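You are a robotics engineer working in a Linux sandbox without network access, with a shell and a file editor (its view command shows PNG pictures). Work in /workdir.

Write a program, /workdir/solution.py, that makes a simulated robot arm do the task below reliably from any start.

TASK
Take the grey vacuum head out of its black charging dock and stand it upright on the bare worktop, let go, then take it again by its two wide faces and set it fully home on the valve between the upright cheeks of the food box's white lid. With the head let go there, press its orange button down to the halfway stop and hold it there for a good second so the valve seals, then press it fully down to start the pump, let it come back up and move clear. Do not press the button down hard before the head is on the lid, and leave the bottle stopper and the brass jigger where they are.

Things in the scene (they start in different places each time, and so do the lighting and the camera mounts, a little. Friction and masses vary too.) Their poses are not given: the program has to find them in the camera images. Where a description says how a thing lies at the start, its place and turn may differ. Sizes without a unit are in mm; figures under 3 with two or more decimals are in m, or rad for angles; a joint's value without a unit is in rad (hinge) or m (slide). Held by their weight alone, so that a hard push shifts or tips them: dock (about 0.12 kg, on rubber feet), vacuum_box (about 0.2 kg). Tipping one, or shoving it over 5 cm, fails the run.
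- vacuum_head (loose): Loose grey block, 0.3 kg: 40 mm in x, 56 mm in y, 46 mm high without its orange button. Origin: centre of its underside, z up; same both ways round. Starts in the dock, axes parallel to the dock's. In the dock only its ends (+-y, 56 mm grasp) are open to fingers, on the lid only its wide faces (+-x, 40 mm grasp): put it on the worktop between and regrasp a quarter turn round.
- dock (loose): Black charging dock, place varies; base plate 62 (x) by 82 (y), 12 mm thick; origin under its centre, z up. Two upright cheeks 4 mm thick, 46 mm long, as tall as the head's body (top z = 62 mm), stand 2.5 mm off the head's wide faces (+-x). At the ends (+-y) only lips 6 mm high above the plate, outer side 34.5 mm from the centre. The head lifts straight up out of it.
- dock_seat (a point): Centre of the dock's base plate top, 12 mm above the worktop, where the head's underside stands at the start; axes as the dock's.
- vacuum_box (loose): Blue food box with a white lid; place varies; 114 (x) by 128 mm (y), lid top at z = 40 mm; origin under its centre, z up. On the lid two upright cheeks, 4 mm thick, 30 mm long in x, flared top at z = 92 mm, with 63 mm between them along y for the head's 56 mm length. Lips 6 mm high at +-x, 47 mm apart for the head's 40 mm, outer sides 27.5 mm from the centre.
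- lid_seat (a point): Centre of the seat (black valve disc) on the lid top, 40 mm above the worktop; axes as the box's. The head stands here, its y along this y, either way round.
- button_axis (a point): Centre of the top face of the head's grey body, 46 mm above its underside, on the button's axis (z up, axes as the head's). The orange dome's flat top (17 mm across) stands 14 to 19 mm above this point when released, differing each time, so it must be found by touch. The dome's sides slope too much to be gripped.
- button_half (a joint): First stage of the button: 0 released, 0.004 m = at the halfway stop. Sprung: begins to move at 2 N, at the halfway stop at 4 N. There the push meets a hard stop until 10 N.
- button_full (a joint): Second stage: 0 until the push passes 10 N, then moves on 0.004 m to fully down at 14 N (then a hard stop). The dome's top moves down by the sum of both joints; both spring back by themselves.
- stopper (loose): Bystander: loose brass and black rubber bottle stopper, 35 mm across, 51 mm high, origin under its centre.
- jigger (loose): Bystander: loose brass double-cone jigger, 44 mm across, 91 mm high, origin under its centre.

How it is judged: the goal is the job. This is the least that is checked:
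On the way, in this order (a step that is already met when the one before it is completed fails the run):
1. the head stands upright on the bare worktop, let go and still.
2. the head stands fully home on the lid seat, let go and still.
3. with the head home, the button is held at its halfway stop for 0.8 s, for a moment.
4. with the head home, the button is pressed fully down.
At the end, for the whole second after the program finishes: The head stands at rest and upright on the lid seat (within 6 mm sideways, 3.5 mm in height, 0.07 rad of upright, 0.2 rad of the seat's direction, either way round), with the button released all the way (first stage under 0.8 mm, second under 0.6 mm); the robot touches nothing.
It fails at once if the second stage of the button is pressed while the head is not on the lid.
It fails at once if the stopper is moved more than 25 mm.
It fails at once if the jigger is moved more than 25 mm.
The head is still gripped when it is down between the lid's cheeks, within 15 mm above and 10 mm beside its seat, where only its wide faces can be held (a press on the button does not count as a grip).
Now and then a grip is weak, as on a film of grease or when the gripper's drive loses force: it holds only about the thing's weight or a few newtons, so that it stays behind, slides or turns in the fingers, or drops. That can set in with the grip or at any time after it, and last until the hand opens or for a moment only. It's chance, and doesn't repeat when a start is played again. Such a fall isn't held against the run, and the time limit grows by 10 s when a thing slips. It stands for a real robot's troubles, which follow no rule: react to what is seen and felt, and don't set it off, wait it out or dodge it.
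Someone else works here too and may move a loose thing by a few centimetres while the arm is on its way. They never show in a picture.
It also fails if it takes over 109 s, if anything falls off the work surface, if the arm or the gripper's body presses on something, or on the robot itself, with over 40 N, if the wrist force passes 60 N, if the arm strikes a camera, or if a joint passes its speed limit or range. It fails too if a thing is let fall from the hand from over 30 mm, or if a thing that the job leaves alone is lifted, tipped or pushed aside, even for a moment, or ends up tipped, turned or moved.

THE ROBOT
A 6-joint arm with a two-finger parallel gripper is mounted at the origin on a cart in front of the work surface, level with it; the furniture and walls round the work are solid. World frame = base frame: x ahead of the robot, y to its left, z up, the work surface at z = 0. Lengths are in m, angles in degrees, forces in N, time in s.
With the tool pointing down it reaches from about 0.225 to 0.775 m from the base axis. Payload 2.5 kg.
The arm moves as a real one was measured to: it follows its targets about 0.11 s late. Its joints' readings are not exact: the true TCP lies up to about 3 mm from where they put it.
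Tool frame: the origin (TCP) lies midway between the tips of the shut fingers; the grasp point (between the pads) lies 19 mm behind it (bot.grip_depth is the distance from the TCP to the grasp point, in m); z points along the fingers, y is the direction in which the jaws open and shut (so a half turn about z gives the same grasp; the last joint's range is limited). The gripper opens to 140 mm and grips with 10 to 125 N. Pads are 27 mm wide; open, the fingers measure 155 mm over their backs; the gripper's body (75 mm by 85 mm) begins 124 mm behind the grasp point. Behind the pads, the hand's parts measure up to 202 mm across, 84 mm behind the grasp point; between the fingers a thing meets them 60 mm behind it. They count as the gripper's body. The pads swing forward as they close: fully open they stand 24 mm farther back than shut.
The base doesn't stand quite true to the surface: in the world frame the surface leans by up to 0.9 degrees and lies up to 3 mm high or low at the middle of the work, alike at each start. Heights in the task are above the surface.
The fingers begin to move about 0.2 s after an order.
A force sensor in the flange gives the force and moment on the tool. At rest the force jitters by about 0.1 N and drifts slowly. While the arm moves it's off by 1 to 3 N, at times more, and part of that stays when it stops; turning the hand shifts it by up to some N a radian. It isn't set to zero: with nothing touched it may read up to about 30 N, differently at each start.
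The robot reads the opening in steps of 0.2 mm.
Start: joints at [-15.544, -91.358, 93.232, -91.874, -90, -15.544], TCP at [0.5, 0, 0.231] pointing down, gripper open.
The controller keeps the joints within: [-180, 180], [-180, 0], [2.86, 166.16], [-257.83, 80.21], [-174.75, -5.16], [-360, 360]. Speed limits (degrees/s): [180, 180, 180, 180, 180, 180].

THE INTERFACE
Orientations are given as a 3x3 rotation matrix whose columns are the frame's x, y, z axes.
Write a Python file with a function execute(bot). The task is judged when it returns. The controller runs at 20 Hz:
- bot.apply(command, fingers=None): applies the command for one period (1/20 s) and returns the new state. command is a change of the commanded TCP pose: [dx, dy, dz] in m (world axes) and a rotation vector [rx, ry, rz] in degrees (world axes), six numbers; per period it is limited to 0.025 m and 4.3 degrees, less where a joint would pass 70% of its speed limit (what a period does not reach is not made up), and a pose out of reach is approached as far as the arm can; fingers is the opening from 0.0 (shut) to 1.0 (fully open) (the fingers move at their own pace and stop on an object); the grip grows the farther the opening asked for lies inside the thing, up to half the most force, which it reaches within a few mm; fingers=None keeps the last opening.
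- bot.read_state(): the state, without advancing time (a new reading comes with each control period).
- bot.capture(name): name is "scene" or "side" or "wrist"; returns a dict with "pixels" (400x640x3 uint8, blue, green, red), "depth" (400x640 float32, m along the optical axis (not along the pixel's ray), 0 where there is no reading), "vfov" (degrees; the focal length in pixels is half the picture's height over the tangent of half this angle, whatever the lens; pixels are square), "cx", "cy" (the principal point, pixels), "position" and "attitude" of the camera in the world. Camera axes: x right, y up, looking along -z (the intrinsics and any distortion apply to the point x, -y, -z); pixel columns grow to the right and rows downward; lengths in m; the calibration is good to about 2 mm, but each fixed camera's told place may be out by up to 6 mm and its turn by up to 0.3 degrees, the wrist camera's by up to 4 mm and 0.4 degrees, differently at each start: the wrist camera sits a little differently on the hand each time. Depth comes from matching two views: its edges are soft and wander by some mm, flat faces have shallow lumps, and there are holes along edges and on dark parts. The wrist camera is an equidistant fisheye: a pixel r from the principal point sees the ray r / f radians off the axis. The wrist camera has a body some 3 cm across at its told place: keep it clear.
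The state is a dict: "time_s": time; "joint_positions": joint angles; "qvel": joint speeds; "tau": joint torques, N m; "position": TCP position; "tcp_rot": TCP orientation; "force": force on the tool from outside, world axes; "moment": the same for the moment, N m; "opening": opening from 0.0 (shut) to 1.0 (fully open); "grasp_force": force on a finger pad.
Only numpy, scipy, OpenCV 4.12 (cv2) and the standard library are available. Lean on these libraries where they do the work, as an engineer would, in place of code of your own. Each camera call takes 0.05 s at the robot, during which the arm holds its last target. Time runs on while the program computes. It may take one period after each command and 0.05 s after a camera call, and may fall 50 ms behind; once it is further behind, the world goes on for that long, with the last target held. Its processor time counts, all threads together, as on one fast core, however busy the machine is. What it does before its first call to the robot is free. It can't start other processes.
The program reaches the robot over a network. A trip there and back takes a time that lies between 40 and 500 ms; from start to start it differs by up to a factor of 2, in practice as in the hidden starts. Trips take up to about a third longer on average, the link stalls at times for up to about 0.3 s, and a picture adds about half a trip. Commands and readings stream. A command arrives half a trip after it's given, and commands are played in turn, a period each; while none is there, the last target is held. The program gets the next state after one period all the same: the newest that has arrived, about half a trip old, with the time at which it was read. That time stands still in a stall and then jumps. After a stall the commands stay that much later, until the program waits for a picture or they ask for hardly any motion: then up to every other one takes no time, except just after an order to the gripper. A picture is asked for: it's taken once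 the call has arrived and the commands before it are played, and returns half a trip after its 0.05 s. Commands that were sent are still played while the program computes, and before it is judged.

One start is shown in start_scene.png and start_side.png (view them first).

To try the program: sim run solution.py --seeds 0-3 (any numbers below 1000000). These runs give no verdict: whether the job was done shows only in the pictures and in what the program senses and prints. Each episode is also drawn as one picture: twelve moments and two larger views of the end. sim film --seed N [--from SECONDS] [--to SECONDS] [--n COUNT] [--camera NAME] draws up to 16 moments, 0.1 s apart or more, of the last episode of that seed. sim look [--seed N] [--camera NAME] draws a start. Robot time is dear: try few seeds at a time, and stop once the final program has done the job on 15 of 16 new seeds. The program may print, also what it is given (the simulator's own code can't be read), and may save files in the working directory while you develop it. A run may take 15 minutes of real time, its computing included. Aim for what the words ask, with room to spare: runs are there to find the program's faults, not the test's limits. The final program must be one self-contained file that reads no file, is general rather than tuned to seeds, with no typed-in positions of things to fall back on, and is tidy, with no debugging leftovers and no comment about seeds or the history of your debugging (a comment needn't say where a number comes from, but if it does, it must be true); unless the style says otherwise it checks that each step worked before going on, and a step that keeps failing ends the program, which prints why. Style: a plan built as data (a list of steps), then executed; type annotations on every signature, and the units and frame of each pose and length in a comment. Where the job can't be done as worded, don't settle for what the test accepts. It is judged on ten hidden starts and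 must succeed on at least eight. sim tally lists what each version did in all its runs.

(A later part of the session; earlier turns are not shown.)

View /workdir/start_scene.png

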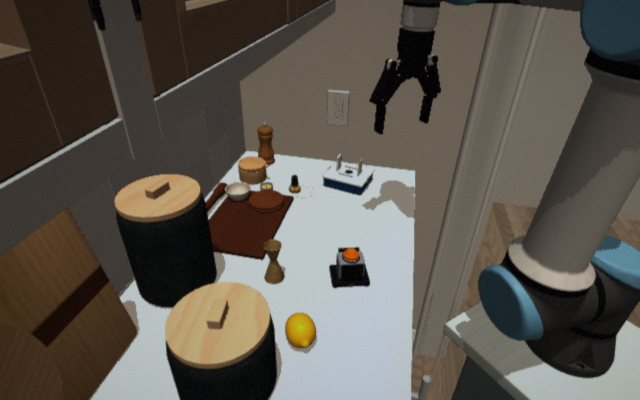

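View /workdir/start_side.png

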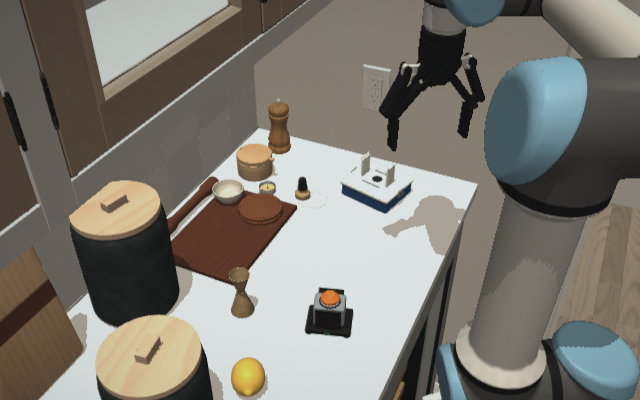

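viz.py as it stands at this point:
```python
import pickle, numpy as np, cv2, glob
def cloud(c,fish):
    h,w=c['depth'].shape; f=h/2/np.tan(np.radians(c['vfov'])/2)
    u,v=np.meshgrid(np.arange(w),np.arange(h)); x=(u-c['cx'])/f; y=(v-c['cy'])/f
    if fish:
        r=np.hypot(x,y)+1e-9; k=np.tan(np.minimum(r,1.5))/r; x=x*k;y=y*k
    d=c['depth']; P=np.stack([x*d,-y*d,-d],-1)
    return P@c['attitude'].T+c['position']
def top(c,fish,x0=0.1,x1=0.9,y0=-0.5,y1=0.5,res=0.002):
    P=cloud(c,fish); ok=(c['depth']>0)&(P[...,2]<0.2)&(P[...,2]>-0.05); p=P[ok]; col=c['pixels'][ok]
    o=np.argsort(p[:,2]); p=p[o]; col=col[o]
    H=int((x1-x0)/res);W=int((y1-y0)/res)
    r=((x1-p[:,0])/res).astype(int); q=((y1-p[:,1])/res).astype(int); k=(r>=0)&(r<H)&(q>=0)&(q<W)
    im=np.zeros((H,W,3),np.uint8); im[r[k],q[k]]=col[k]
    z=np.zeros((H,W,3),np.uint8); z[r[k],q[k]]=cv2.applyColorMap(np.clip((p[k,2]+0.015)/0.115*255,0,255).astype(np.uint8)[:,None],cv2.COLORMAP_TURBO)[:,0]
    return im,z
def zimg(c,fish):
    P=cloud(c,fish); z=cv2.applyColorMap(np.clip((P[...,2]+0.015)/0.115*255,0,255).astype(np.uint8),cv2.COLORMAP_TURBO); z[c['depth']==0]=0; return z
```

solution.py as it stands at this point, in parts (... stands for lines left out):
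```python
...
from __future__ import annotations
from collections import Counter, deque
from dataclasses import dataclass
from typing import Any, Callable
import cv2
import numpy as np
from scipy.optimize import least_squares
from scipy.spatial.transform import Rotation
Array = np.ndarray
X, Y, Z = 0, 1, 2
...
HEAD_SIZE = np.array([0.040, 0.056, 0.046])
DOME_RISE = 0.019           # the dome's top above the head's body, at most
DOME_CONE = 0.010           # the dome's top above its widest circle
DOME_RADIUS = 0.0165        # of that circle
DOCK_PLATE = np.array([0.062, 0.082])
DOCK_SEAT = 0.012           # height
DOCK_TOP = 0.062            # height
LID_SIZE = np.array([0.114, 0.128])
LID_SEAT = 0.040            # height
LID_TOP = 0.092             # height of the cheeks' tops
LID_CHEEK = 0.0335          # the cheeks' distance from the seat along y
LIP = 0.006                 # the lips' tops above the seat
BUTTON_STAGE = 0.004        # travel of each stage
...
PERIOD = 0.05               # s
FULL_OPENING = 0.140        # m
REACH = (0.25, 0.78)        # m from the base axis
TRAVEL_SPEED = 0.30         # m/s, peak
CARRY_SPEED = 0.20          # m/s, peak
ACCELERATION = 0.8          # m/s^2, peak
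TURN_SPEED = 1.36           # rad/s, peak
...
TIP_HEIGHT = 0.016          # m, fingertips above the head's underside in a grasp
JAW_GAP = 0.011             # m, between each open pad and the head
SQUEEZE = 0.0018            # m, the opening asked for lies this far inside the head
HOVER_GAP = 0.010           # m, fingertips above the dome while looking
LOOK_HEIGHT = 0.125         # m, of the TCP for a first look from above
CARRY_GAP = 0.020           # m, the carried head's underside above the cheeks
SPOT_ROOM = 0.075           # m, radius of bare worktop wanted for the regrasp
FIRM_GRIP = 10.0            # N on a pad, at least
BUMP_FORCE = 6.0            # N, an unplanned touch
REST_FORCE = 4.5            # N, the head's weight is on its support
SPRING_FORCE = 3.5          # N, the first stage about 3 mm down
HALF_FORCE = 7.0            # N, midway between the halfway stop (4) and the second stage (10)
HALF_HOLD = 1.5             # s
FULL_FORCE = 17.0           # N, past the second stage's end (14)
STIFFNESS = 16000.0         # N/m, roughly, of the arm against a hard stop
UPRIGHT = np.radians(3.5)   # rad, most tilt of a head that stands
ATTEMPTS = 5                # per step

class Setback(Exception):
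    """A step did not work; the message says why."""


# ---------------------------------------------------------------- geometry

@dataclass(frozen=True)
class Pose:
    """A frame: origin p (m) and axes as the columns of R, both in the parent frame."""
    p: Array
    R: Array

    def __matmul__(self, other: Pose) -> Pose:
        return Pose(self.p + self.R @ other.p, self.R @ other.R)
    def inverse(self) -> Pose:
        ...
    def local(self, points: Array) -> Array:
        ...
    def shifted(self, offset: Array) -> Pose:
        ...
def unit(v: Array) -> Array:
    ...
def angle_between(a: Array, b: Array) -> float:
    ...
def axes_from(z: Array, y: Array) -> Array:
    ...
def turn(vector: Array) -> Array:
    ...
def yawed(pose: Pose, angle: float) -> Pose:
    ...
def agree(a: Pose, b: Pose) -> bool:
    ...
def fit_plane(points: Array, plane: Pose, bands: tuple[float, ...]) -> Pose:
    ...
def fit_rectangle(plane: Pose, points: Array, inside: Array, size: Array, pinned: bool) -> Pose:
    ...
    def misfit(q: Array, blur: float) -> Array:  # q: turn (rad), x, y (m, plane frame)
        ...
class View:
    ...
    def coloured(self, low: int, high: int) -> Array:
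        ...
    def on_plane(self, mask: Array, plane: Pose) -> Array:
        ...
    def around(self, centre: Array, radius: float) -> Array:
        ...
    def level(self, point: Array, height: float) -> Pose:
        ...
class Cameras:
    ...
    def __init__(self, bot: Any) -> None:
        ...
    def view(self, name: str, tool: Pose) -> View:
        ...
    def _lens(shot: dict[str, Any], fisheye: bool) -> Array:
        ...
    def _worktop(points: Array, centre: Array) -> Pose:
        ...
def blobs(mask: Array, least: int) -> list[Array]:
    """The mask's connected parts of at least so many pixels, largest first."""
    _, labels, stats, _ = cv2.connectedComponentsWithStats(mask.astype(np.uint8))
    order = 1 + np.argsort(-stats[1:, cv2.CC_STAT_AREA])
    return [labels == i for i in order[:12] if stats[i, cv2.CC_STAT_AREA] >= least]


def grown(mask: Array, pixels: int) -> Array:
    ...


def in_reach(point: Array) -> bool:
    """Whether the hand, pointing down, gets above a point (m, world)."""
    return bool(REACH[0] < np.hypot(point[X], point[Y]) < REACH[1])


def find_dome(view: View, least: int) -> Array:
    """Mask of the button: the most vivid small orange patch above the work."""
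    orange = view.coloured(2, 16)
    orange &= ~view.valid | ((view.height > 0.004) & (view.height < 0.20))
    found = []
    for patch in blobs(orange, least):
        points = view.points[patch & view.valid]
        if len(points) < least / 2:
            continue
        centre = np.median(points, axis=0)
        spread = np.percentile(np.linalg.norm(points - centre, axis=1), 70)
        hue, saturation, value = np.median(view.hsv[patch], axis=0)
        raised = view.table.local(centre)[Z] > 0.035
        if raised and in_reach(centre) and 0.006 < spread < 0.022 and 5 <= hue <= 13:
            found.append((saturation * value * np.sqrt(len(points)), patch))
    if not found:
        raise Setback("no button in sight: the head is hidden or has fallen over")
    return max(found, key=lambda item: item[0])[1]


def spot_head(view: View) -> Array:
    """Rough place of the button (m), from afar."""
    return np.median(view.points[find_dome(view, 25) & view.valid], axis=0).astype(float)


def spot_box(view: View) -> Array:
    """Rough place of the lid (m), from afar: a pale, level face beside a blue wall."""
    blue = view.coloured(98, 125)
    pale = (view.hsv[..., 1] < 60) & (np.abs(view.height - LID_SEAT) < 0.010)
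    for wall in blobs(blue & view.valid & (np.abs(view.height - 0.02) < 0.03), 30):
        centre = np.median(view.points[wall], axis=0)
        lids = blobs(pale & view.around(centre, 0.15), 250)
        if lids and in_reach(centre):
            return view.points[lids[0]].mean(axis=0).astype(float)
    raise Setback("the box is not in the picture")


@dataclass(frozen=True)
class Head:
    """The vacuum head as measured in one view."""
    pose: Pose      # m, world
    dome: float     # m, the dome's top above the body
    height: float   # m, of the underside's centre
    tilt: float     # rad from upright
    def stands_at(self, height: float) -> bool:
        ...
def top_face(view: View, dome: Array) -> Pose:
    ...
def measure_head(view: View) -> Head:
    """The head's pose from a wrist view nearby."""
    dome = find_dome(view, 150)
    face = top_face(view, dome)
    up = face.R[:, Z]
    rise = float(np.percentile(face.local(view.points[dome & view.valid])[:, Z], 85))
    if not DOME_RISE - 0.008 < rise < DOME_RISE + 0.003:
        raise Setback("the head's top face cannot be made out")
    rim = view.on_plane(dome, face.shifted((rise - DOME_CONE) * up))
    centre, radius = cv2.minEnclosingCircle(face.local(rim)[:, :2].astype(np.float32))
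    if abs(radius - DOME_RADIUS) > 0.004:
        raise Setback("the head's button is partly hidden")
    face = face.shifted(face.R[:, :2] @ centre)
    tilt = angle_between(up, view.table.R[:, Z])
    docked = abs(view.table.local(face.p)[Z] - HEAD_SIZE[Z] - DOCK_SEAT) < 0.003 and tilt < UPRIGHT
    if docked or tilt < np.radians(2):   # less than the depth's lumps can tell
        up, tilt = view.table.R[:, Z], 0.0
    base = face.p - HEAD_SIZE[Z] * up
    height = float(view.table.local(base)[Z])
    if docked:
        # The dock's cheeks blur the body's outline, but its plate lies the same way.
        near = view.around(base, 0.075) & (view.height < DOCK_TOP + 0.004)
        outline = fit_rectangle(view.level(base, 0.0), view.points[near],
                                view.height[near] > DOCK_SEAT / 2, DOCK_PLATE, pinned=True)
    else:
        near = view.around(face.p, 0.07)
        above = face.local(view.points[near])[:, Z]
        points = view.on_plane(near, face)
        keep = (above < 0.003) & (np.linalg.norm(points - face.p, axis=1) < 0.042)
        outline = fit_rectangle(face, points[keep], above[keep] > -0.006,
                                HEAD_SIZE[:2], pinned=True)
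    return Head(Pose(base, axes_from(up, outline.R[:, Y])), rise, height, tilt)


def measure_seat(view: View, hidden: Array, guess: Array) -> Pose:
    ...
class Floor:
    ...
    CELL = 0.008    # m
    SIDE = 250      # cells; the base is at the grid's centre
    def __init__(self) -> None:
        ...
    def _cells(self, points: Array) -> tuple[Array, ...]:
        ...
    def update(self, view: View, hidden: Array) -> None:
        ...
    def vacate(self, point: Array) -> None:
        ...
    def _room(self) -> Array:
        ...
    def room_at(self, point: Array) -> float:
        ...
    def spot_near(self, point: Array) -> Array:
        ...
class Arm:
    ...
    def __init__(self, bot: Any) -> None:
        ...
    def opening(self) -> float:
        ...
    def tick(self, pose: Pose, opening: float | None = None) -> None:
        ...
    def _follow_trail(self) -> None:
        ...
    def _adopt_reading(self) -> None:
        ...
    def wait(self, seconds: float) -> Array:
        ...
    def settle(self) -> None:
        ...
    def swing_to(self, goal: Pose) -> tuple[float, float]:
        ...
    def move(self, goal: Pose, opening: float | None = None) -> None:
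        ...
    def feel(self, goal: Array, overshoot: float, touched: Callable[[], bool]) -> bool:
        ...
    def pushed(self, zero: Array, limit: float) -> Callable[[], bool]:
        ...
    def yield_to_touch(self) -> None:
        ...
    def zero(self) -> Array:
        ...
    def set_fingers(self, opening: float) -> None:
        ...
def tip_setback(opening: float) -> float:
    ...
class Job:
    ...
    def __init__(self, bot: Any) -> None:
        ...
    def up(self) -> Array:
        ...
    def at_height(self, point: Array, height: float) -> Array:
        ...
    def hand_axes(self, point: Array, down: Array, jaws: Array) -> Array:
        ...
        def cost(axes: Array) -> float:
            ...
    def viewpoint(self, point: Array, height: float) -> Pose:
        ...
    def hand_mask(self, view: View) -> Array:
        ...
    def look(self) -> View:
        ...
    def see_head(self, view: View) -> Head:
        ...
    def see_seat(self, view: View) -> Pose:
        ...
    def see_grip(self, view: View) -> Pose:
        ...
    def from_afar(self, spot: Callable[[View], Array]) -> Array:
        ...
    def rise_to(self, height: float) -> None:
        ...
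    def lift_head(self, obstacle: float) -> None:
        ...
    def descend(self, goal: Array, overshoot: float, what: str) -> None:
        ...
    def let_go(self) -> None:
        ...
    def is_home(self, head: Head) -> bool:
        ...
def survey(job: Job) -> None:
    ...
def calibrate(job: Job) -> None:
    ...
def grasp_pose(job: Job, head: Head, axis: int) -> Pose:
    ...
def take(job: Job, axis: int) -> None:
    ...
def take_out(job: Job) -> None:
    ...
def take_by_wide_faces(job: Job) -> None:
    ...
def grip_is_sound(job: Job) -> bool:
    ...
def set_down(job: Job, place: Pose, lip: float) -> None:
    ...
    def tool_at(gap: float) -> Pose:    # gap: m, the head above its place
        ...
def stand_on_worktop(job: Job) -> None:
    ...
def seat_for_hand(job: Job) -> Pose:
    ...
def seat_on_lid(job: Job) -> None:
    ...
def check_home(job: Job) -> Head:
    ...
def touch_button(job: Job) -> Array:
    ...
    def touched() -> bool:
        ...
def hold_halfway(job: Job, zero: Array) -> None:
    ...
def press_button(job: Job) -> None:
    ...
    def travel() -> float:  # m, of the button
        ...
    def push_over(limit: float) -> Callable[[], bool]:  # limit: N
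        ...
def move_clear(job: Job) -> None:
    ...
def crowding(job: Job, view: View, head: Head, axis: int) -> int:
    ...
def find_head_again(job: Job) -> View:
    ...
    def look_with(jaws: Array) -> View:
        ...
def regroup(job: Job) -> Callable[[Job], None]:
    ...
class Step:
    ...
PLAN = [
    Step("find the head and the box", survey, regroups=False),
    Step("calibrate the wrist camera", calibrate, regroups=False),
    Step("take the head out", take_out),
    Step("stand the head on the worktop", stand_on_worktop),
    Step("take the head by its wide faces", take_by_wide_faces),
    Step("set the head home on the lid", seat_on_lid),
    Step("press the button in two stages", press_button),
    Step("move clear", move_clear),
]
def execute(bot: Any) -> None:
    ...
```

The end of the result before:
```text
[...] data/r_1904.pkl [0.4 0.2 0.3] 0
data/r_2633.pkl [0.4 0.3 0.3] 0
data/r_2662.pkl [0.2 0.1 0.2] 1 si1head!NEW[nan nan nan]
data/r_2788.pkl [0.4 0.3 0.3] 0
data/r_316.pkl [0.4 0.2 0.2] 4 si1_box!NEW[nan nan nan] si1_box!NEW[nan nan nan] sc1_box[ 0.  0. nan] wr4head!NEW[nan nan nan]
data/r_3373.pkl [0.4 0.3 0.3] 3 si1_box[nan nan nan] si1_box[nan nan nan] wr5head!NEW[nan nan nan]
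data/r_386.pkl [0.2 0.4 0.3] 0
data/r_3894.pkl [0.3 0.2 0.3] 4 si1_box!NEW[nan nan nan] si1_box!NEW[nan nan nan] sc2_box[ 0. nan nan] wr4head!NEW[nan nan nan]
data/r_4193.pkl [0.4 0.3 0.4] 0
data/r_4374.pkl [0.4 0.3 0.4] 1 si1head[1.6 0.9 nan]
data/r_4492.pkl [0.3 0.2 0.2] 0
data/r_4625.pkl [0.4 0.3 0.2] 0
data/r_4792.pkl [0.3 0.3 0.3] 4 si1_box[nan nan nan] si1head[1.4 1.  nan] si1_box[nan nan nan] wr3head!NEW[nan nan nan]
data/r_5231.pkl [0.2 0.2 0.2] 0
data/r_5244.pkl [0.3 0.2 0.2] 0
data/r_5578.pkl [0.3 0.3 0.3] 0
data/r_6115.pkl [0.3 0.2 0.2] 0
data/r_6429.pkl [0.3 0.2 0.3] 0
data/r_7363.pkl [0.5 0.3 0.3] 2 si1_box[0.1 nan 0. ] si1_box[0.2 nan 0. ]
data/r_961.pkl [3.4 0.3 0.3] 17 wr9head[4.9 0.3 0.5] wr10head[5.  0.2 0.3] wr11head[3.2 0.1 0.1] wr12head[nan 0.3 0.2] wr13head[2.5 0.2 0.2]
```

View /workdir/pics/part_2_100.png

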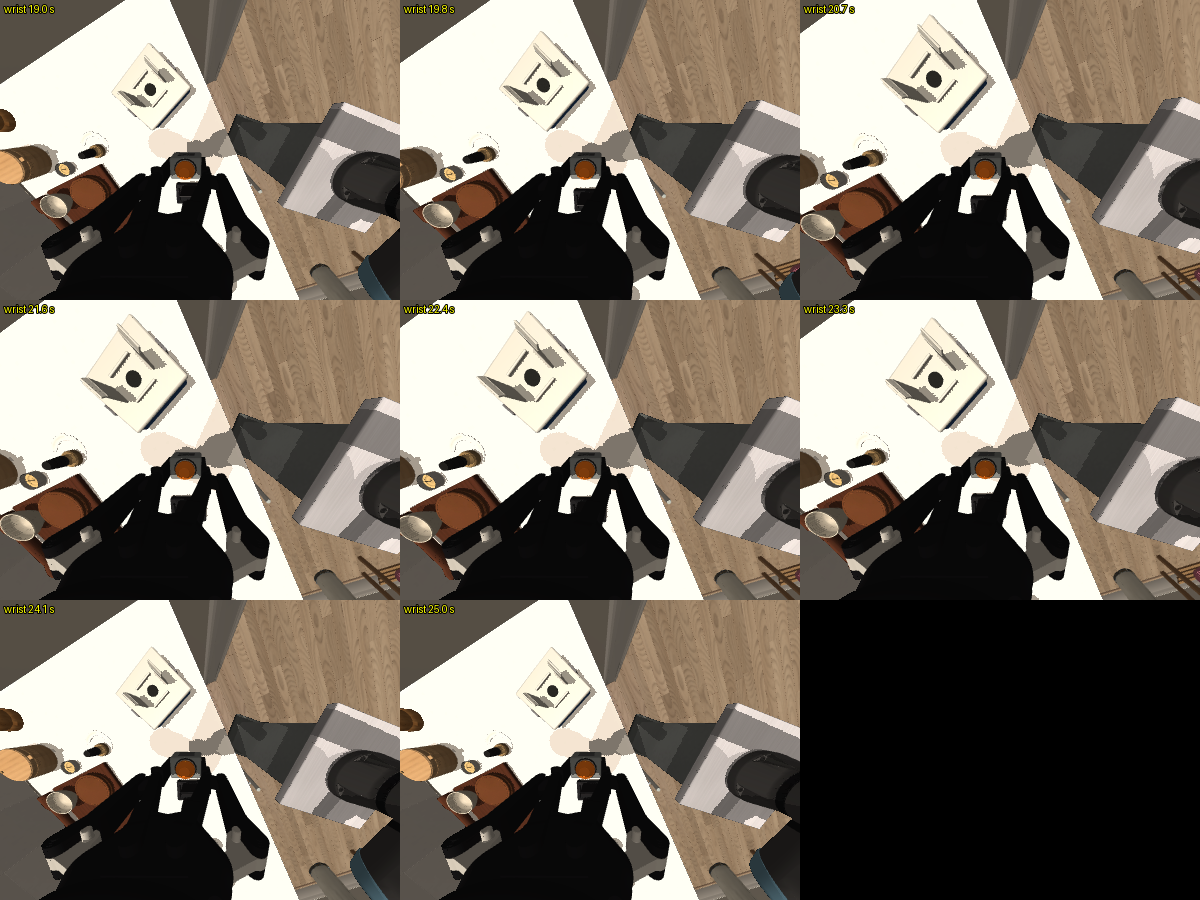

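```bash
cd /workdir; cat > t4.py <<'E'
from viz import *
import solution as S
class B:
    def capture(s,n): return s.c
ims=[]
for r in (316,3373,3894,4792,2662):
    d=pickle.load(open(f'data/r_{r}.pkl','rb')); b=B(); C=S.Cameras(b); n,c,st=d['caps'][1]; b.c=c
    v=C.view(n,S.Pose(st['position'],st['tcp_rot'])); m=(np.abs(v.height-.04)<.01)&(v.hsv[...,1]<60)&v.valid
    o=np.dstack([v.coloured(98,125),m,v.coloured(2,16)]).astype(np.uint8)*255
    ims.append(np.hstack([i[90:380,100:540] for i in (c['pixels'],o,zimg(c,0))]))
cv2.imwrite('m.png',np.vstack(ims))
E
python3 t4.py
```

View /workdir/m.png

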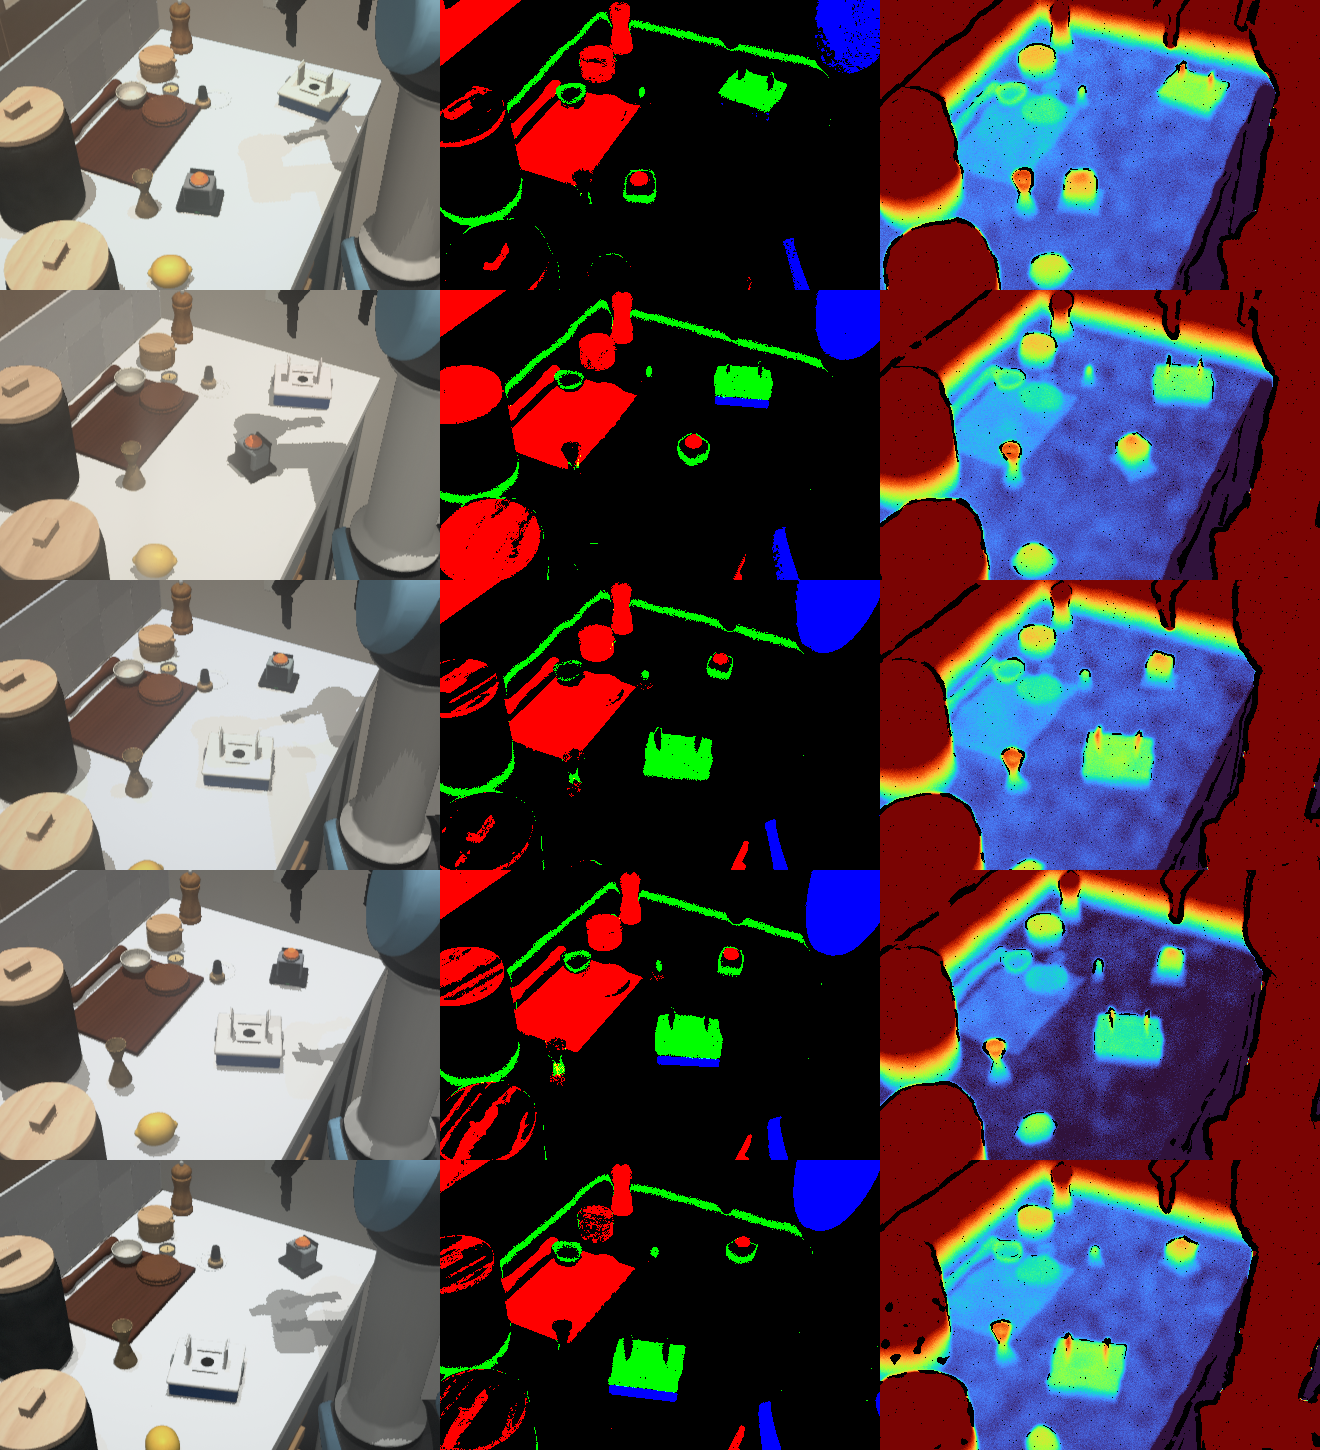

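```bash
cd /workdir; python3 - <<'E'
s=open('solution.py').read()
i=s.index("def spot_box("); j=s.index("@dataclass(frozen=True)\nclass Head")
s=s[:i]+'''def spot_box(view: View) -> Array:
    """Rough place of the lid (m), from afar: a solid patch of its height and size."""
    level = (view.valid & (np.abs(view.height - LID_SEAT) < 0.010)).astype(np.uint8)
    for patch in blobs(cv2.morphologyEx(level, cv2.MORPH_OPEN, np.ones((5, 5), np.uint8)), 200):
        points = view.points[patch].astype(float)
        sides = np.sqrt(12 * np.linalg.eigvalsh(np.cov(points[:, :2].T)))   # of a like rectangle
        if in_reach(points.mean(axis=0)) and np.all(np.abs(sides - LID_SIZE) < 0.04):
            return points.mean(axis=0)
    raise Setback("the box is not in the picture")


'''+s[j:]
open('solution.py','w').write(s)
E
cat > t4.py <<'E'
from viz import *
import solution as S
np.set_printoptions(suppress=True,precision=3,linewidth=160)
class B:
    def capture(s,n): return s.c
for fn in sorted(glob.glob('data/r_*')+glob.glob('data/p*')):
    d=pickle.load(open(fn,'rb')); b=B(); C=S.Cameras(b)
    caps=[(n,c) for n,c,st in d['caps'][1:5] if n!='wrist'] if 'r_' in fn else [(n,d[n]) for n in('side','scene')]
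    for n,c in dict(caps).items():
        b.c=c; v=C.view(n,S.Pose(np.array([.5,0,.23]),np.eye(3))); o=[fn[5:12],n]
        try:
            p=S.spot_box(v); q=v.points[v.around(p,.11)&(abs(v.height-.04)<.01)]; o+=[p[:2]]
        except S.Setback: o+=['NOBOX']
        m=v.coloured(2,16)&(~v.valid|((v.height>.004)&(v.height<.2)))
        for pt in S.blobs(m,25):
            P=v.points[pt&v.valid]
            if len(P)<12: continue
            ce=np.median(P,0)
            if S.in_reach(ce) and v.table.local(ce)[2]>.03: o+=['|',len(P),ce,round(float(np.percentile(np.linalg.norm(P-ce,axis=1),70)),3),np.median(v.hsv[pt],0)]
        try: S.spot_head(v)
        except S.Setback: o+=['NOHEAD']
        print(*o)
E
python3 t4.py | cut -c1-200
```

```text
p0_1799 side [0.649 0.012] | 6022 [0.249 0.573 0.148] 0.061 [ 16.  73. 210.] | 270 [0.359 0.26  0.062] 0.015 [ 12. 184. 216.]
p0_1799 scene [0.641 0.011] | 7529 [0.241 0.572 0.145] 0.061 [ 15. 103. 168.] | 210 [0.351 0.261 0.058] 0.015 [ 12.  245.5 167. ]
p0_1799 side [0.425 0.258] | 4726 [0.244 0.572 0.146] 0.061 [ 16.  82. 217.] | 126 [ 0.639 -0.081  0.059] 0.018 [ 11. 186. 197.]
p0_1799 scene [0.433 0.262] | 7637 [0.248 0.566 0.144] 0.061 [ 16. 112. 194.] | 97 [ 0.642 -0.079  0.055] 0.016 [ 12. 201. 138.]
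p0_1799 side [ 0.626 -0.022] | 5908 [0.244 0.565 0.148] 0.061 [ 15.  73. 214.] | 202 [0.448 0.243 0.062] 0.015 [ 11. 186. 211.]
p0_1799 scene [ 0.63  -0.011] | 7360 [0.245 0.568 0.148] 0.061 [ 15.  96. 185.] | 156 [0.446 0.25  0.064] 0.014 [ 11. 238. 173.]
p0_1799 side [ 0.632 -0.065] | 231 [0.185 0.581 0.137] 0.035 [ 16.  66. 116.] | 208 [0.388 0.222 0.058] 0.015 [ 10. 153. 212.] | 139 [0.241 0.56  0.154] 0.013 [ 16.  69. 122.]
p0_1799 scene [ 0.638 -0.056] | 461 [0.191 0.59  0.145] 0.05 [ 15. 105.  89.] | 232 [0.24  0.564 0.16 ] 0.016 [ 15.  105.5 101. ] | 174 [0.385 0.228 0.069] 0.014 [ 10.  192.  178.5]
p1_384. side [ 0.657 -0.029] | 427 [0.191 0.559 0.142] 0.049 [15. 79. 95.] | 245 [0.387 0.222 0.064] 0.015 [ 11. 185. 218.] | 220 [0.244 0.56  0.157] 0.018 [15. 81. 98.]
p1_384. scene [ 0.663 -0.026] | 435 [0.195 0.588 0.142] 0.045 [ 14. 110.  81.] | 201 [0.246 0.564 0.158] 0.016 [ 15. 111.  96.] | 176 [0.39  0.224 0.065] 0.015 [ 12.  247.5 203.5]
p1_389. side [ 0.638 -0.065] | 225 [0.186 0.583 0.138] 0.034 [ 16.  66. 116.] | 212 [0.39  0.221 0.057] 0.015 [ 10. 153. 212.] | 163 [0.243 0.56  0.152] 0.016 [ 16.  68. 121.] | 59 [0.194 0.517 0.138]
p1_389. scene [ 0.637 -0.055] | 432 [0.19  0.59  0.145] 0.045 [ 15. 106.  88.] | 236 [0.239 0.565 0.161] 0.016 [ 15. 106. 103.] | 168 [0.385 0.228 0.068] 0.014 [ 10. 192. 179.] | 103 [0.208 0.593 0.15
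p1_636. side [0.425 0.257] | 4674 [0.244 0.572 0.146] 0.062 [ 16.  82. 217.] | 157 [ 0.636 -0.083  0.06 ] 0.017 [ 11.  186.  194.5]
p1_636. scene [0.433 0.261] | 7603 [0.248 0.566 0.144] 0.061 [ 16. 112. 194.] | 94 [ 0.643 -0.078  0.055] 0.016 [ 12. 198. 140.]
r_10468 side [0.402 0.24 ] | 6121 [0.249 0.562 0.146] 0.062 [ 16.  68. 115.] | 149 [ 0.604 -0.07   0.064] 0.017 [ 13. 176. 194.]
r_11390 side [ 0.58  -0.023] | 1516 [0.223 0.572 0.14 ] 0.048 [ 16.  81. 157.] | 222 [0.425 0.198 0.055] 0.016 [ 12. 185. 191.] | 190 [0.283 0.608 0.14 ] 0.031 [ 16.  82. 219.]
r_11473 side [ 0.636 -0.064] | 222 [0.186 0.585 0.138] 0.035 [ 16.  67. 116.] | 210 [0.387 0.222 0.06 ] 0.014 [ 10. 153. 212.] | 140 [0.243 0.56  0.152] 0.017 [ 16.  69. 122.] | 52 [0.198 0.516 0.136]
r_1204. side [ 0.581 -0.034] | 6343 [0.245 0.565 0.148] 0.062 [ 15.  78. 197.] | 212 [0.414 0.136 0.063] 0.016 [ 10.  142.5 164. ]
r_12095 side [ 0.592 -0.016] | 6760 [0.244 0.559 0.146] 0.063 [ 15.  90. 213.] | 262 [0.396 0.255 0.063] 0.015 [ 11. 189. 182.]
r_12592 side [ 0.61  -0.043] | 6785 [0.244 0.562 0.144] 0.062 [ 15.  87. 204.] | 208 [0.442 0.268 0.057] 0.015 [ 11. 186. 199.]
r_1393. side [0.36 0.26] | 204 [0.243 0.557 0.156] 0.015 [ 16.  69. 107.] | 126 [0.639 0.025 0.067] 0.016 [ 13. 183. 223.] | 123 [0.192 0.526 0.14 ] 0.019 [16. 66. 94.]
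r_1857. side [0.433 0.237] | 185 [0.242 0.563 0.153] 0.016 [ 16.  73. 107.] | 165 [ 0.6   -0.014  0.059] 0.015 [ 11. 185. 203.]
r_1904. side [ 0.656 -0.028] | 433 [0.191 0.558 0.143] 0.048 [15. 79. 96.] | 246 [0.386 0.221 0.064] 0.015 [ 11. 184. 218.] | 219 [0.245 0.56  0.156] 0.017 [15. 81. 98.]
r_2633. side [0.324 0.263] | 4222 [0.238 0.575 0.147] 0.062 [ 16.  73. 213.] | 141 [ 0.68  -0.059  0.061] 0.018 [ 12.  185.5 173. ]
r_2662. side [0.361 0.269] | 961 [0.222 0.581 0.148] 0.038 [ 16.   72.  191.5] | 198 [0.202 0.519 0.145] 0.015 [ 16.   71.  134.5] | 138 [0.268 0.622 0.147] 0.02 [ 16.  74. 217.] NOHEAD
r_2788. side [0.588 0.006] | 5635 [0.239 0.569 0.15 ] 0.061 [ 16.  71. 213.] | 236 [0.403 0.201 0.065] 0.015 [ 11. 185. 211.]
r_316.p side [ 0.607 -0.051] | 392 [0.189 0.562 0.142] 0.045 [ 16.  81. 118.] | 230 [0.245 0.552 0.157] 0.017 [ 16.  82. 131.] | 210 [0.417 0.281 0.063] 0.015 [ 12. 151. 223.]
r_316.p scene [ 0.616 -0.044] | 1413 [ 0.596 -0.288  0.12 ] 0.073 [ 16.  54. 123.] | 759 [0.207 0.59  0.144] 0.045 [ 15. 111. 117.] | 685 [ 0.701 -0.182  0.14 ] 0.047 [ 16.  53. 124.] | 261 [0.249 0.5
r_3373. side [ 0.62  -0.021] | 6469 [0.243 0.573 0.148] 0.062 [ 16.  80. 212.] | 191 [0.441 0.171 0.063] 0.014 [  9. 123. 163.]
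r_3373. scene [ 0.625 -0.024] | 7153 [0.244 0.569 0.15 ] 0.061 [ 15. 108. 183.] | 145 [0.446 0.163 0.062] 0.016 [  9. 165. 125.]
r_386.p side [0.645 0.012] | 6080 [0.251 0.573 0.147] 0.062 [ 16.  73. 210.] | 270 [0.358 0.26  0.062] 0.015 [ 12. 184. 216.]
r_3894. side [0.407 0.195] | 401 [0.188 0.569 0.142] 0.048 [ 16.  67. 117.] | 266 [0.242 0.561 0.155] 0.017 [ 16.  72. 129.] | 135 [0.648 0.013 0.061] 0.015 [ 12. 150. 217.] | 77 [0.211 0.593 0.148] 0
r_3894. scene [0.41 0.2 ] | 1524 [0.221 0.57  0.143] 0.057 [ 16. 101. 186.] | 165 [0.293 0.597 0.144] 0.028 [ 16.  103.5 193. ] | 83 [0.648 0.011 0.055] 0.018 [ 12.  181.  171.5]
r_4193. side [0.398 0.174] | 6579 [0.25  0.565 0.147] 0.062 [ 16.  76. 200.] | 118 [ 0.654 -0.056  0.058] 0.018 [ 11.  185.5 178.5]
r_4374. side [0.337 0.284] | 2611 [0.236 0.584 0.146] 0.062 [ 16.  73. 213.] | 156 [ 0.655 -0.005  0.062] 0.017 [ 12. 183. 201.]
r_4492. side [ 0.627 -0.022] | 5901 [0.244 0.564 0.147] 0.061 [ 15.  73. 214.] | 203 [0.445 0.244 0.065] 0.015 [ 11. 186. 211.]
r_4625. side [ 0.63  -0.023] | 2127 [0.232 0.566 0.151] 0.057 [ 16.  68. 213.] | 321 [0.287 0.607 0.153] 0.034 [ 16.  69. 215.] | 238 [0.424 0.284 0.069] 0.015 [ 12. 182. 213.]
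r_4792. side [0.449 0.181] | 1814 [0.226 0.573 0.141] 0.052 [ 16.  72. 215.] | 264 [0.285 0.612 0.142] 0.032 [ 16.  74. 219.] | 143 [0.642 0.018 0.052] 0.017 [ 10. 154. 204.] | 69 [0.299 0.576 0.141] 
r_4792. scene [0.443 0.182] | 5575 [0.243 0.578 0.149] 0.061 [ 16.  91. 227.] | 96 [0.636 0.014 0.061] 0.019 [ 12.  208.5 185. ]
r_5231. side [0.377 0.284] | 5771 [0.246 0.572 0.144] 0.062 [ 16.  77. 216.] | 147 [ 0.678 -0.036  0.057] 0.016 [ 11.  183.5 210. ]
r_5244. side [0.664 0.006] | 4422 [0.239 0.574 0.146] 0.061 [ 16.  71. 213.] | 205 [0.394 0.192 0.06 ] 0.014 [ 12. 184. 221.]
r_5578. side [0.607 0.022] | 259 [0.246 0.557 0.16 ] 0.017 [ 16.  75. 104.] | 220 [0.405 0.235 0.068] 0.014 [ 11. 186. 201.] | 158 [0.199 0.601 0.144] 0.026 [ 16.   74.  101.5] | 86 [0.187 0.555 0.142
r_6115. side [0.656 0.004] | 7179 [0.245 0.563 0.147] 0.062 [ 15.  79. 208.] | 238 [0.348 0.249 0.064] 0.014 [ 12. 186. 203.] | 32 [0.591 0.495 0.193] 0.04 [ 15.  79. 200.]
r_6429. side [ 0.582 -0.06 ] | 4037 [0.234 0.573 0.143] 0.061 [ 16.  73. 211.] | 220 [0.432 0.209 0.059] 0.016 [ 11. 184. 135.]
r_7363. side [0.363 0.246] | 6427 [0.252 0.565 0.148] 0.062 [ 15.  73. 212.] | 140 [ 0.614 -0.052  0.063] 0.016 [ 11.  155.  198.5]
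r_961.p side [0.437 0.168] | 7012 [0.249 0.562 0.143] 0.063 [ 16.  74. 190.] | 142 [ 0.619 -0.032  0.061] 0.015 [ 11. 186. 188.]
```

```bash
cd /workdir; python3 - <<'E'
s=open('solution.py').read()
def rep(a,b):
    global s
    assert s.count(a)==1,(a,s.count(a)); s=s.replace(a,b)
rep('''def find_dome(view: View, least: int) -> Array:
    """Mask of the button: the most vivid small orange patch above the work."""
    orange = view.coloured(2, 16)
    orange &= ~view.valid | ((view.height > 0.004) & (view.height < 0.20))
''','''def find_dome(view: View, region: Array, least: int) -> Array:
    """Mask of the button: the most vivid small orange patch in a masked region above the work."""
    orange = view.coloured(2, 16) & grown(region & view.valid & (view.height > 0.004), 1)
''')
rep("5 <= hue <= 13","5 <= hue <= 14")
rep("order[:12]","order[:25]")
rep('''    return np.median(view.points[find_dome(view, 25) & view.valid], axis=0).astype(float)
''','''    dome = find_dome(view, view.height < LID_TOP + 0.04, 25)
    return np.median(view.points[dome & view.valid], axis=0).astype(float)
''')
rep("find_dome(view, 150)","find_dome(view, view.around(view.eye, 0.20), 150)")
open('solution.py','w').write(s)
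E
OMP_NUM_THREADS=1 OPENBLAS_NUM_THREADS=1 python3 t.py 2>&1 | cut -c1-200; python3 t4.py | grep -c -E "NOHEAD|NOBOX"
```

```text
data/p0_1799217427474506992.pkl  0
data/p0_1799217427611260727.pkl  0
data/p0_1799217427627457626.pkl  0
data/p0_1799217428306139715.pkl  0
data/p1_384.pkl  0
data/p1_389.pkl  0
data/p1_636.pkl  0
data/r_10468.pkl [0.4 0.2 0.3] 0
data/r_11390.pkl [0.4 0.3 0.4] 0
data/r_11473.pkl [0.3 0.1 0.2] 0
data/r_1204.pkl [0.4 0.3 0.2] 0
data/r_12095.pkl [0.4 0.3 0.4] 0
data/r_12592.pkl [0.4 0.3 0.3] 4 wr41head!NEW[nan nan nan] wr42head!NEW[nan nan nan] wr43head!NEW[nan nan nan] wr44head!NEW[nan nan nan]
data/r_1393.pkl [0.5 0.3 0.3] 0
data/r_1857.pkl [0.3 0.2 0.2] 0
data/r_1904.pkl [0.4 0.2 0.3] 0
data/r_2633.pkl [0.4 0.3 0.3] 0
data/r_2662.pkl [0.2 0.1 0.2] 0
data/r_2788.pkl [0.4 0.3 0.3] 0
data/r_316.pkl [0.4 0.2 0.2] 3 si1_box[nan  0.  0.] si1_box[nan  0.  0.] wr4head!NEW[nan nan nan]
data/r_3373.pkl [0.4 0.3 0.3] 3 si1_box[nan  0.  0.] si1_box[nan  0.  0.] wr5head!NEW[nan nan nan]
data/r_386.pkl [0.2 0.4 0.3] 0
data/r_3894.pkl [0.3 0.2 0.3] 3 si1_box[nan  0.  0.] si1_box[nan  0.  0.] wr4head!NEW[nan nan nan]
data/r_4193.pkl [0.4 0.3 0.4] 0
data/r_4374.pkl [0.4 0.3 0.4] 0
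data/r_4492.pkl [0.3 0.2 0.2] 0
data/r_4625.pkl [0.4 0.3 0.2] 0
data/r_4792.pkl [0.3 0.3 0.3] 3 si1_box[nan  0.  0.] si1_box[nan  0.  0.] wr3head!NEW[nan nan nan]
data/r_5231.pkl [0.2 0.2 0.2] 0
data/r_5244.pkl [0.3 0.2 0.2] 0
data/r_5578.pkl [0.3 0.3 0.3] 0
data/r_6115.pkl [0.3 0.2 0.2] 0
data/r_6429.pkl [0.3 0.2 0.3] 0
data/r_7363.pkl [0.5 0.3 0.3] 0
data/r_961.pkl [3.4 0.3 0.3] 17 wr9head[4.9 0.3 0.5] wr10head[5.  0.2 0.3] wr11head[3.2 0.1 0.1] wr12head[nan 0.3 0.2] wr13head[2.5 0.2 0.2]
0
```

```bash
cd /workdir; rm -f sol_old.py; md5sum solution.py; awk 'length>100' solution.py; (sim run solution.py --seeds 106; sim run solution.py --seeds 200-215) > final.txt; grep -v -E "printed:|drawn" final.txt | sed 's/peaks (.*limit): //'; grep drawn final.txt
```

```text
6c984a0bf8d4f25f234851e69a875e40  solution.py
seed 106: ran (71.32 s, 0.18 s of it while the program computed)
  {'wrist_N': 26.24, 'joint_speed': 0.5}
    32.1 s, take the head by its wide faces: the head slipped out of the fingers
    Done: the head is home on the lid and the pump is started.
1 run
seed 200: ran (67.69 s, 0.3 s of it while the program computed)
  {'wrist_N': 21.5, 'joint_speed': 0.51}
    Done: the head is home on the lid and the pump is started.
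seed 201: ran (66.33 s, 0.31 s of it while the program computed)
  {'wrist_N': 23.29, 'joint_speed': 0.5}
    Done: the head is home on the lid and the pump is started.
seed 202: ran (57.17 s, 0.38 s of it while the program computed)
  {'wrist_N': 25.4, 'joint_speed': 0.49}
    Done: the head is home on the lid and the pump is started.
seed 203: ran (69.12 s, 0.31 s of it while the program computed)
  {'wrist_N': 22.99, 'joint_speed': 0.49}; upsets: ['vacuum_box was moved 23 mm at 3.0 s']
    Done: the head is home on the lid and the pump is started.
seed 204: ran (61.33 s, 0.39 s of it while the program computed)
  {'wrist_N': 22.95, 'joint_speed': 0.5}
    Done: the head is home on the lid and the pump is started.
seed 205: ran (73.16 s, 0.19 s of it while the program computed)
  {'wrist_N': 22.27, 'joint_speed': 0.53}; upsets: ['vacuum_box was moved 21 mm at 3.0 s']
    Done: the head is home on the lid and the pump is started.
seed 206: ran (60.35 s, 0.28 s of it while the program computed)
  {'wrist_N': 21.75, 'joint_speed': 0.53}; upsets: ['vacuum_box was moved 22 mm at 2.6 s']
    Done: the head is home on the lid and the pump is started.
seed 207: ran (67.77 s, 0.19 s of it while the program computed)
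  {'wrist_N': 21.42, 'joint_speed': 0.53}; upsets: ['vacuum_box was moved 16 mm at 2.2 s']
    Done: the head is home on the lid and the pump is started.
seed 208: ran (65.06 s, 0.2 s of it while the program computed)
  {'wrist_N': 20.72, 'joint_speed': 0.54}
    Done: the head is home on the lid and the pump is started.
seed 209: ran (70.36 s, 0.18 s of it while the program computed)
  {'wrist_N': 24.35, 'joint_speed': 0.49}
    15.7 s, take the head out: the head slipped out of the fingers
    Done: the head is home on the lid and the pump is started.
seed 210: ran (66.63 s, 0.2 s of it while the program computed)
  {'wrist_N': 23.81, 'joint_speed': 0.59}; upsets: ['vacuum_box was moved 23 mm at 2.2 s']
    Done: the head is home on the lid and the pump is started.
seed 211: ran (67.68 s, 0.25 s of it while the program computed)
  {'wrist_N': 21.54, 'joint_speed': 0.48}; upsets: ['vacuum_box was moved 22 mm at 3.0 s']
    Done: the head is home on the lid and the pump is started.
seed 212: ran (70.11 s, 0.32 s of it while the program computed)
  {'wrist_N': 25.42, 'joint_speed': 0.51}
    14.2 s, take the head out: the head slipped out of the fingers
    Done: the head is home on the lid and the pump is started.
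seed 213: ran (67.93 s, 0.21 s of it while the program computed)
  {'wrist_N': 22.52, 'joint_speed': 0.5}
    Done: the head is home on the lid and the pump is started.
seed 214: ran (65.11 s, 0.2 s of it while the program computed)
  {'wrist_N': 21.29, 'joint_speed': 0.54}; upsets: ['vacuum_box was moved 24 mm at 2.3 s']
    Done: the head is home on the lid and the pump is started.
seed 215: ran (67.73 s, 0.25 s of it while the program computed)
  {'wrist_N': 22.38, 'joint_speed': 0.48}; upsets: ['vacuum_box was moved 25 mm at 2.5 s']
    Done: the head is home on the lid and the pump is started.
16 run
seed 106 drawn, picture: /workdir/pics/film_59_106.png
seed 200 drawn, picture: /workdir/pics/film_75_200.png
seed 201 drawn, picture: /workdir/pics/film_75_201.png
seed 202 drawn, picture: /workdir/pics/film_75_202.png
seed 203 drawn, picture: /workdir/pics/film_75_203.png
seed 204 drawn, picture: /workdir/pics/film_75_204.png
seed 205 drawn, picture: /workdir/pics/film_75_205.png
seed 206 drawn, picture: /workdir/pics/film_75_206.png
seed 207 drawn, picture: /workdir/pics/film_75_207.png
seed 208 drawn, picture: /workdir/pics/film_75_208.png
seed 209 drawn, picture: /workdir/pics/film_75_209.png
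seed 210 drawn, picture: /workdir/pics/film_75_210.png
seed 211 drawn, picture: /workdir/pics/film_75_211.png
seed 212 drawn, picture: /workdir/pics/film_75_212.png
seed 213 drawn, picture: /workdir/pics/film_75_213.png
seed 214 drawn, picture: /workdir/pics/film_75_214.png
seed 215 drawn, picture: /workdir/pics/film_75_215.png
```

```bash
cd /workdir; python3 -c "
import cv2,numpy as np
I=[cv2.resize(cv2.imread(f'pics/film_75_{i}.png')[755:1075,680:1130],(405,288)) for i in range(200,216)]
cv2.imwrite('m.png',np.vstack([np.hstack(I[i:i+4]) for i in range(0,16,4)]))"; sim tally | tail -8; mkdir -p dev; mv t*.py probe*.py viz.py lg.py dev*.py *.txt *.sh m2.png dev/; rm -rf data __pycache__; ls
```

View /workdir/m.png

```text
version 12, devi.py: 1 runs, on seeds 24; peak wrist force 25 N, highest fall 14 mm, largest shift of a thing to be left alone 0 mm
version 13, devi.py: 1 runs, on seeds 23; peak wrist force 9 N, highest fall 36 mm, largest shift of a thing to be left alone 0 mm
version 14, devi.py: 1 runs, on seeds 25; peak wrist force 23 N, highest fall 47 mm, largest shift of a thing to be left alone 0 mm
version 15, devi.py: 1 runs, on seeds 26; peak wrist force 21 N, highest fall 67 mm, largest shift of a thing to be left alone 0 mm
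version 16, devi.py: 1 runs, on seeds 27; peak wrist force 28 N, highest fall 0 mm, largest shift of a thing to be left alone 0 mm
version 17, solution.py: 16 runs, on seeds 100-115; peak wrist force 26 N, highest fall 0 mm, largest shift of a thing to be left alone 0 mm
version 18, dev.py: 2 runs, on seeds 100,106; peak wrist force 24 N, highest fall 0 mm, largest shift of a thing to be left alone 0 mm
version 19, solution.py as it stands: 17 runs, on seeds 106,200-215; peak wrist force 26 N, highest fall 0 mm, largest shift of a thing to be left alone 0 mm
dev
m.png
pics
solution.py
start_scene.png
start_side.png
```

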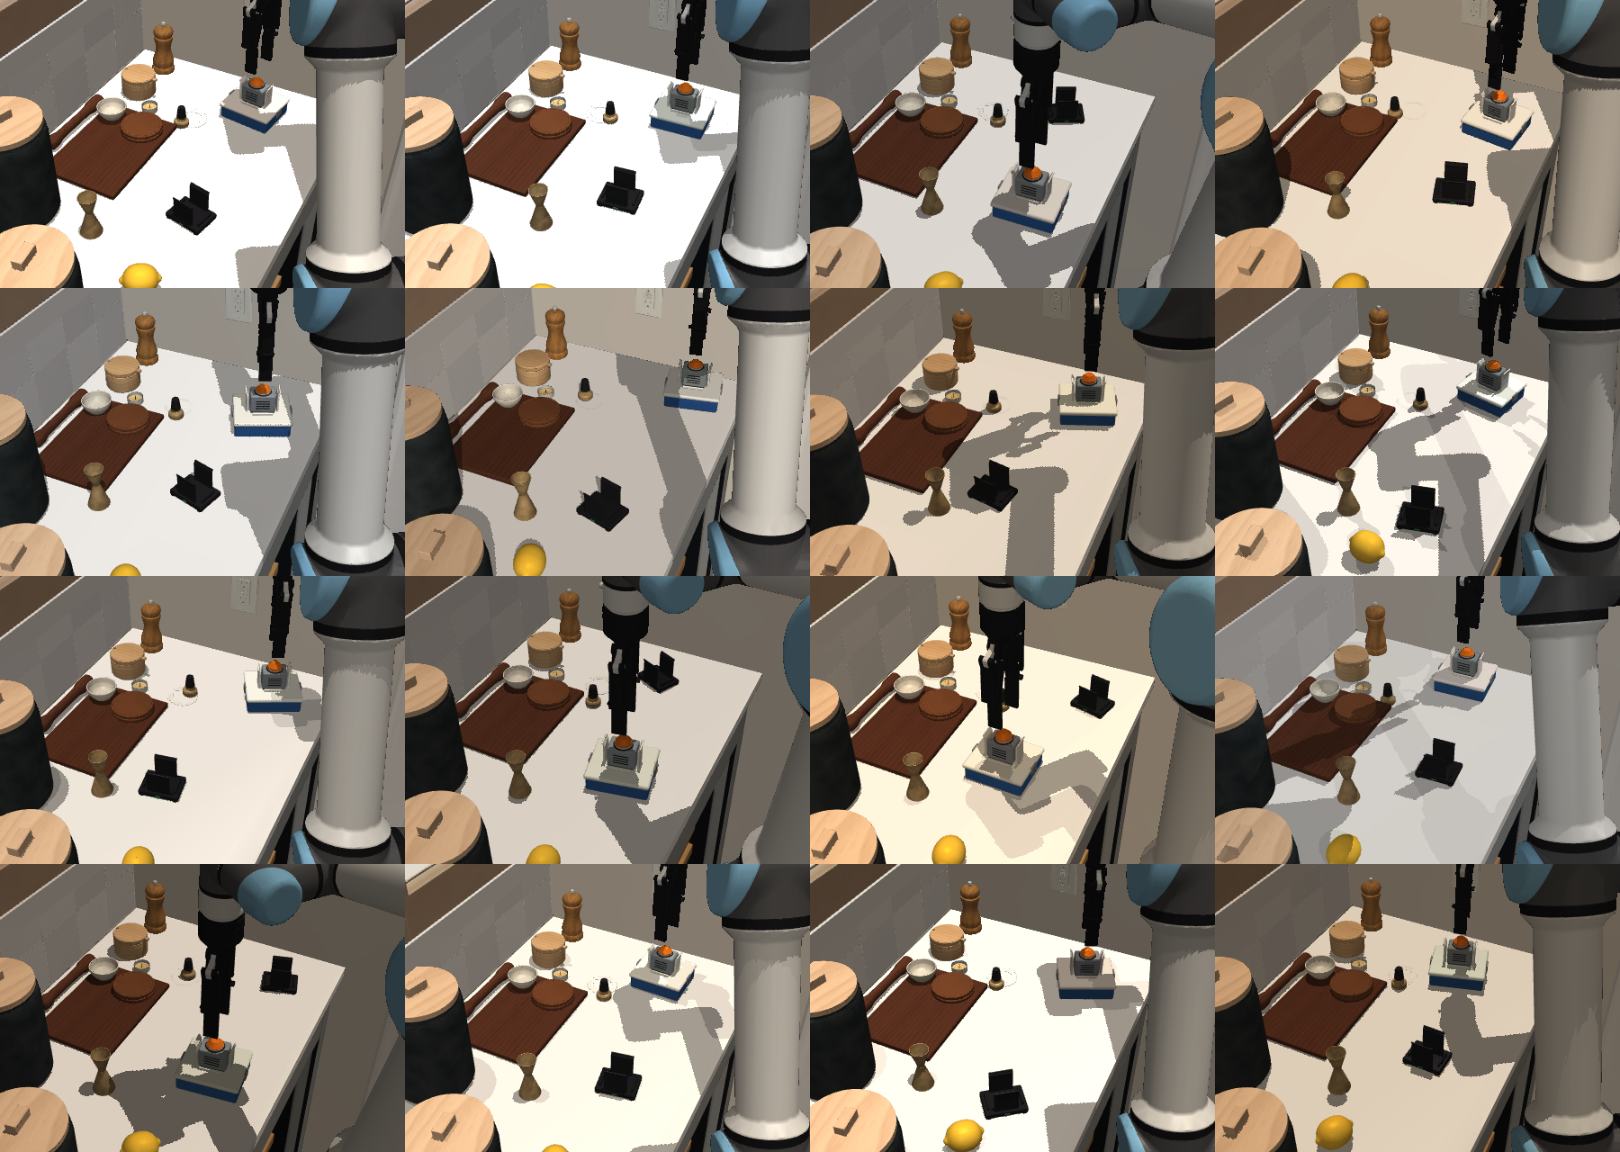

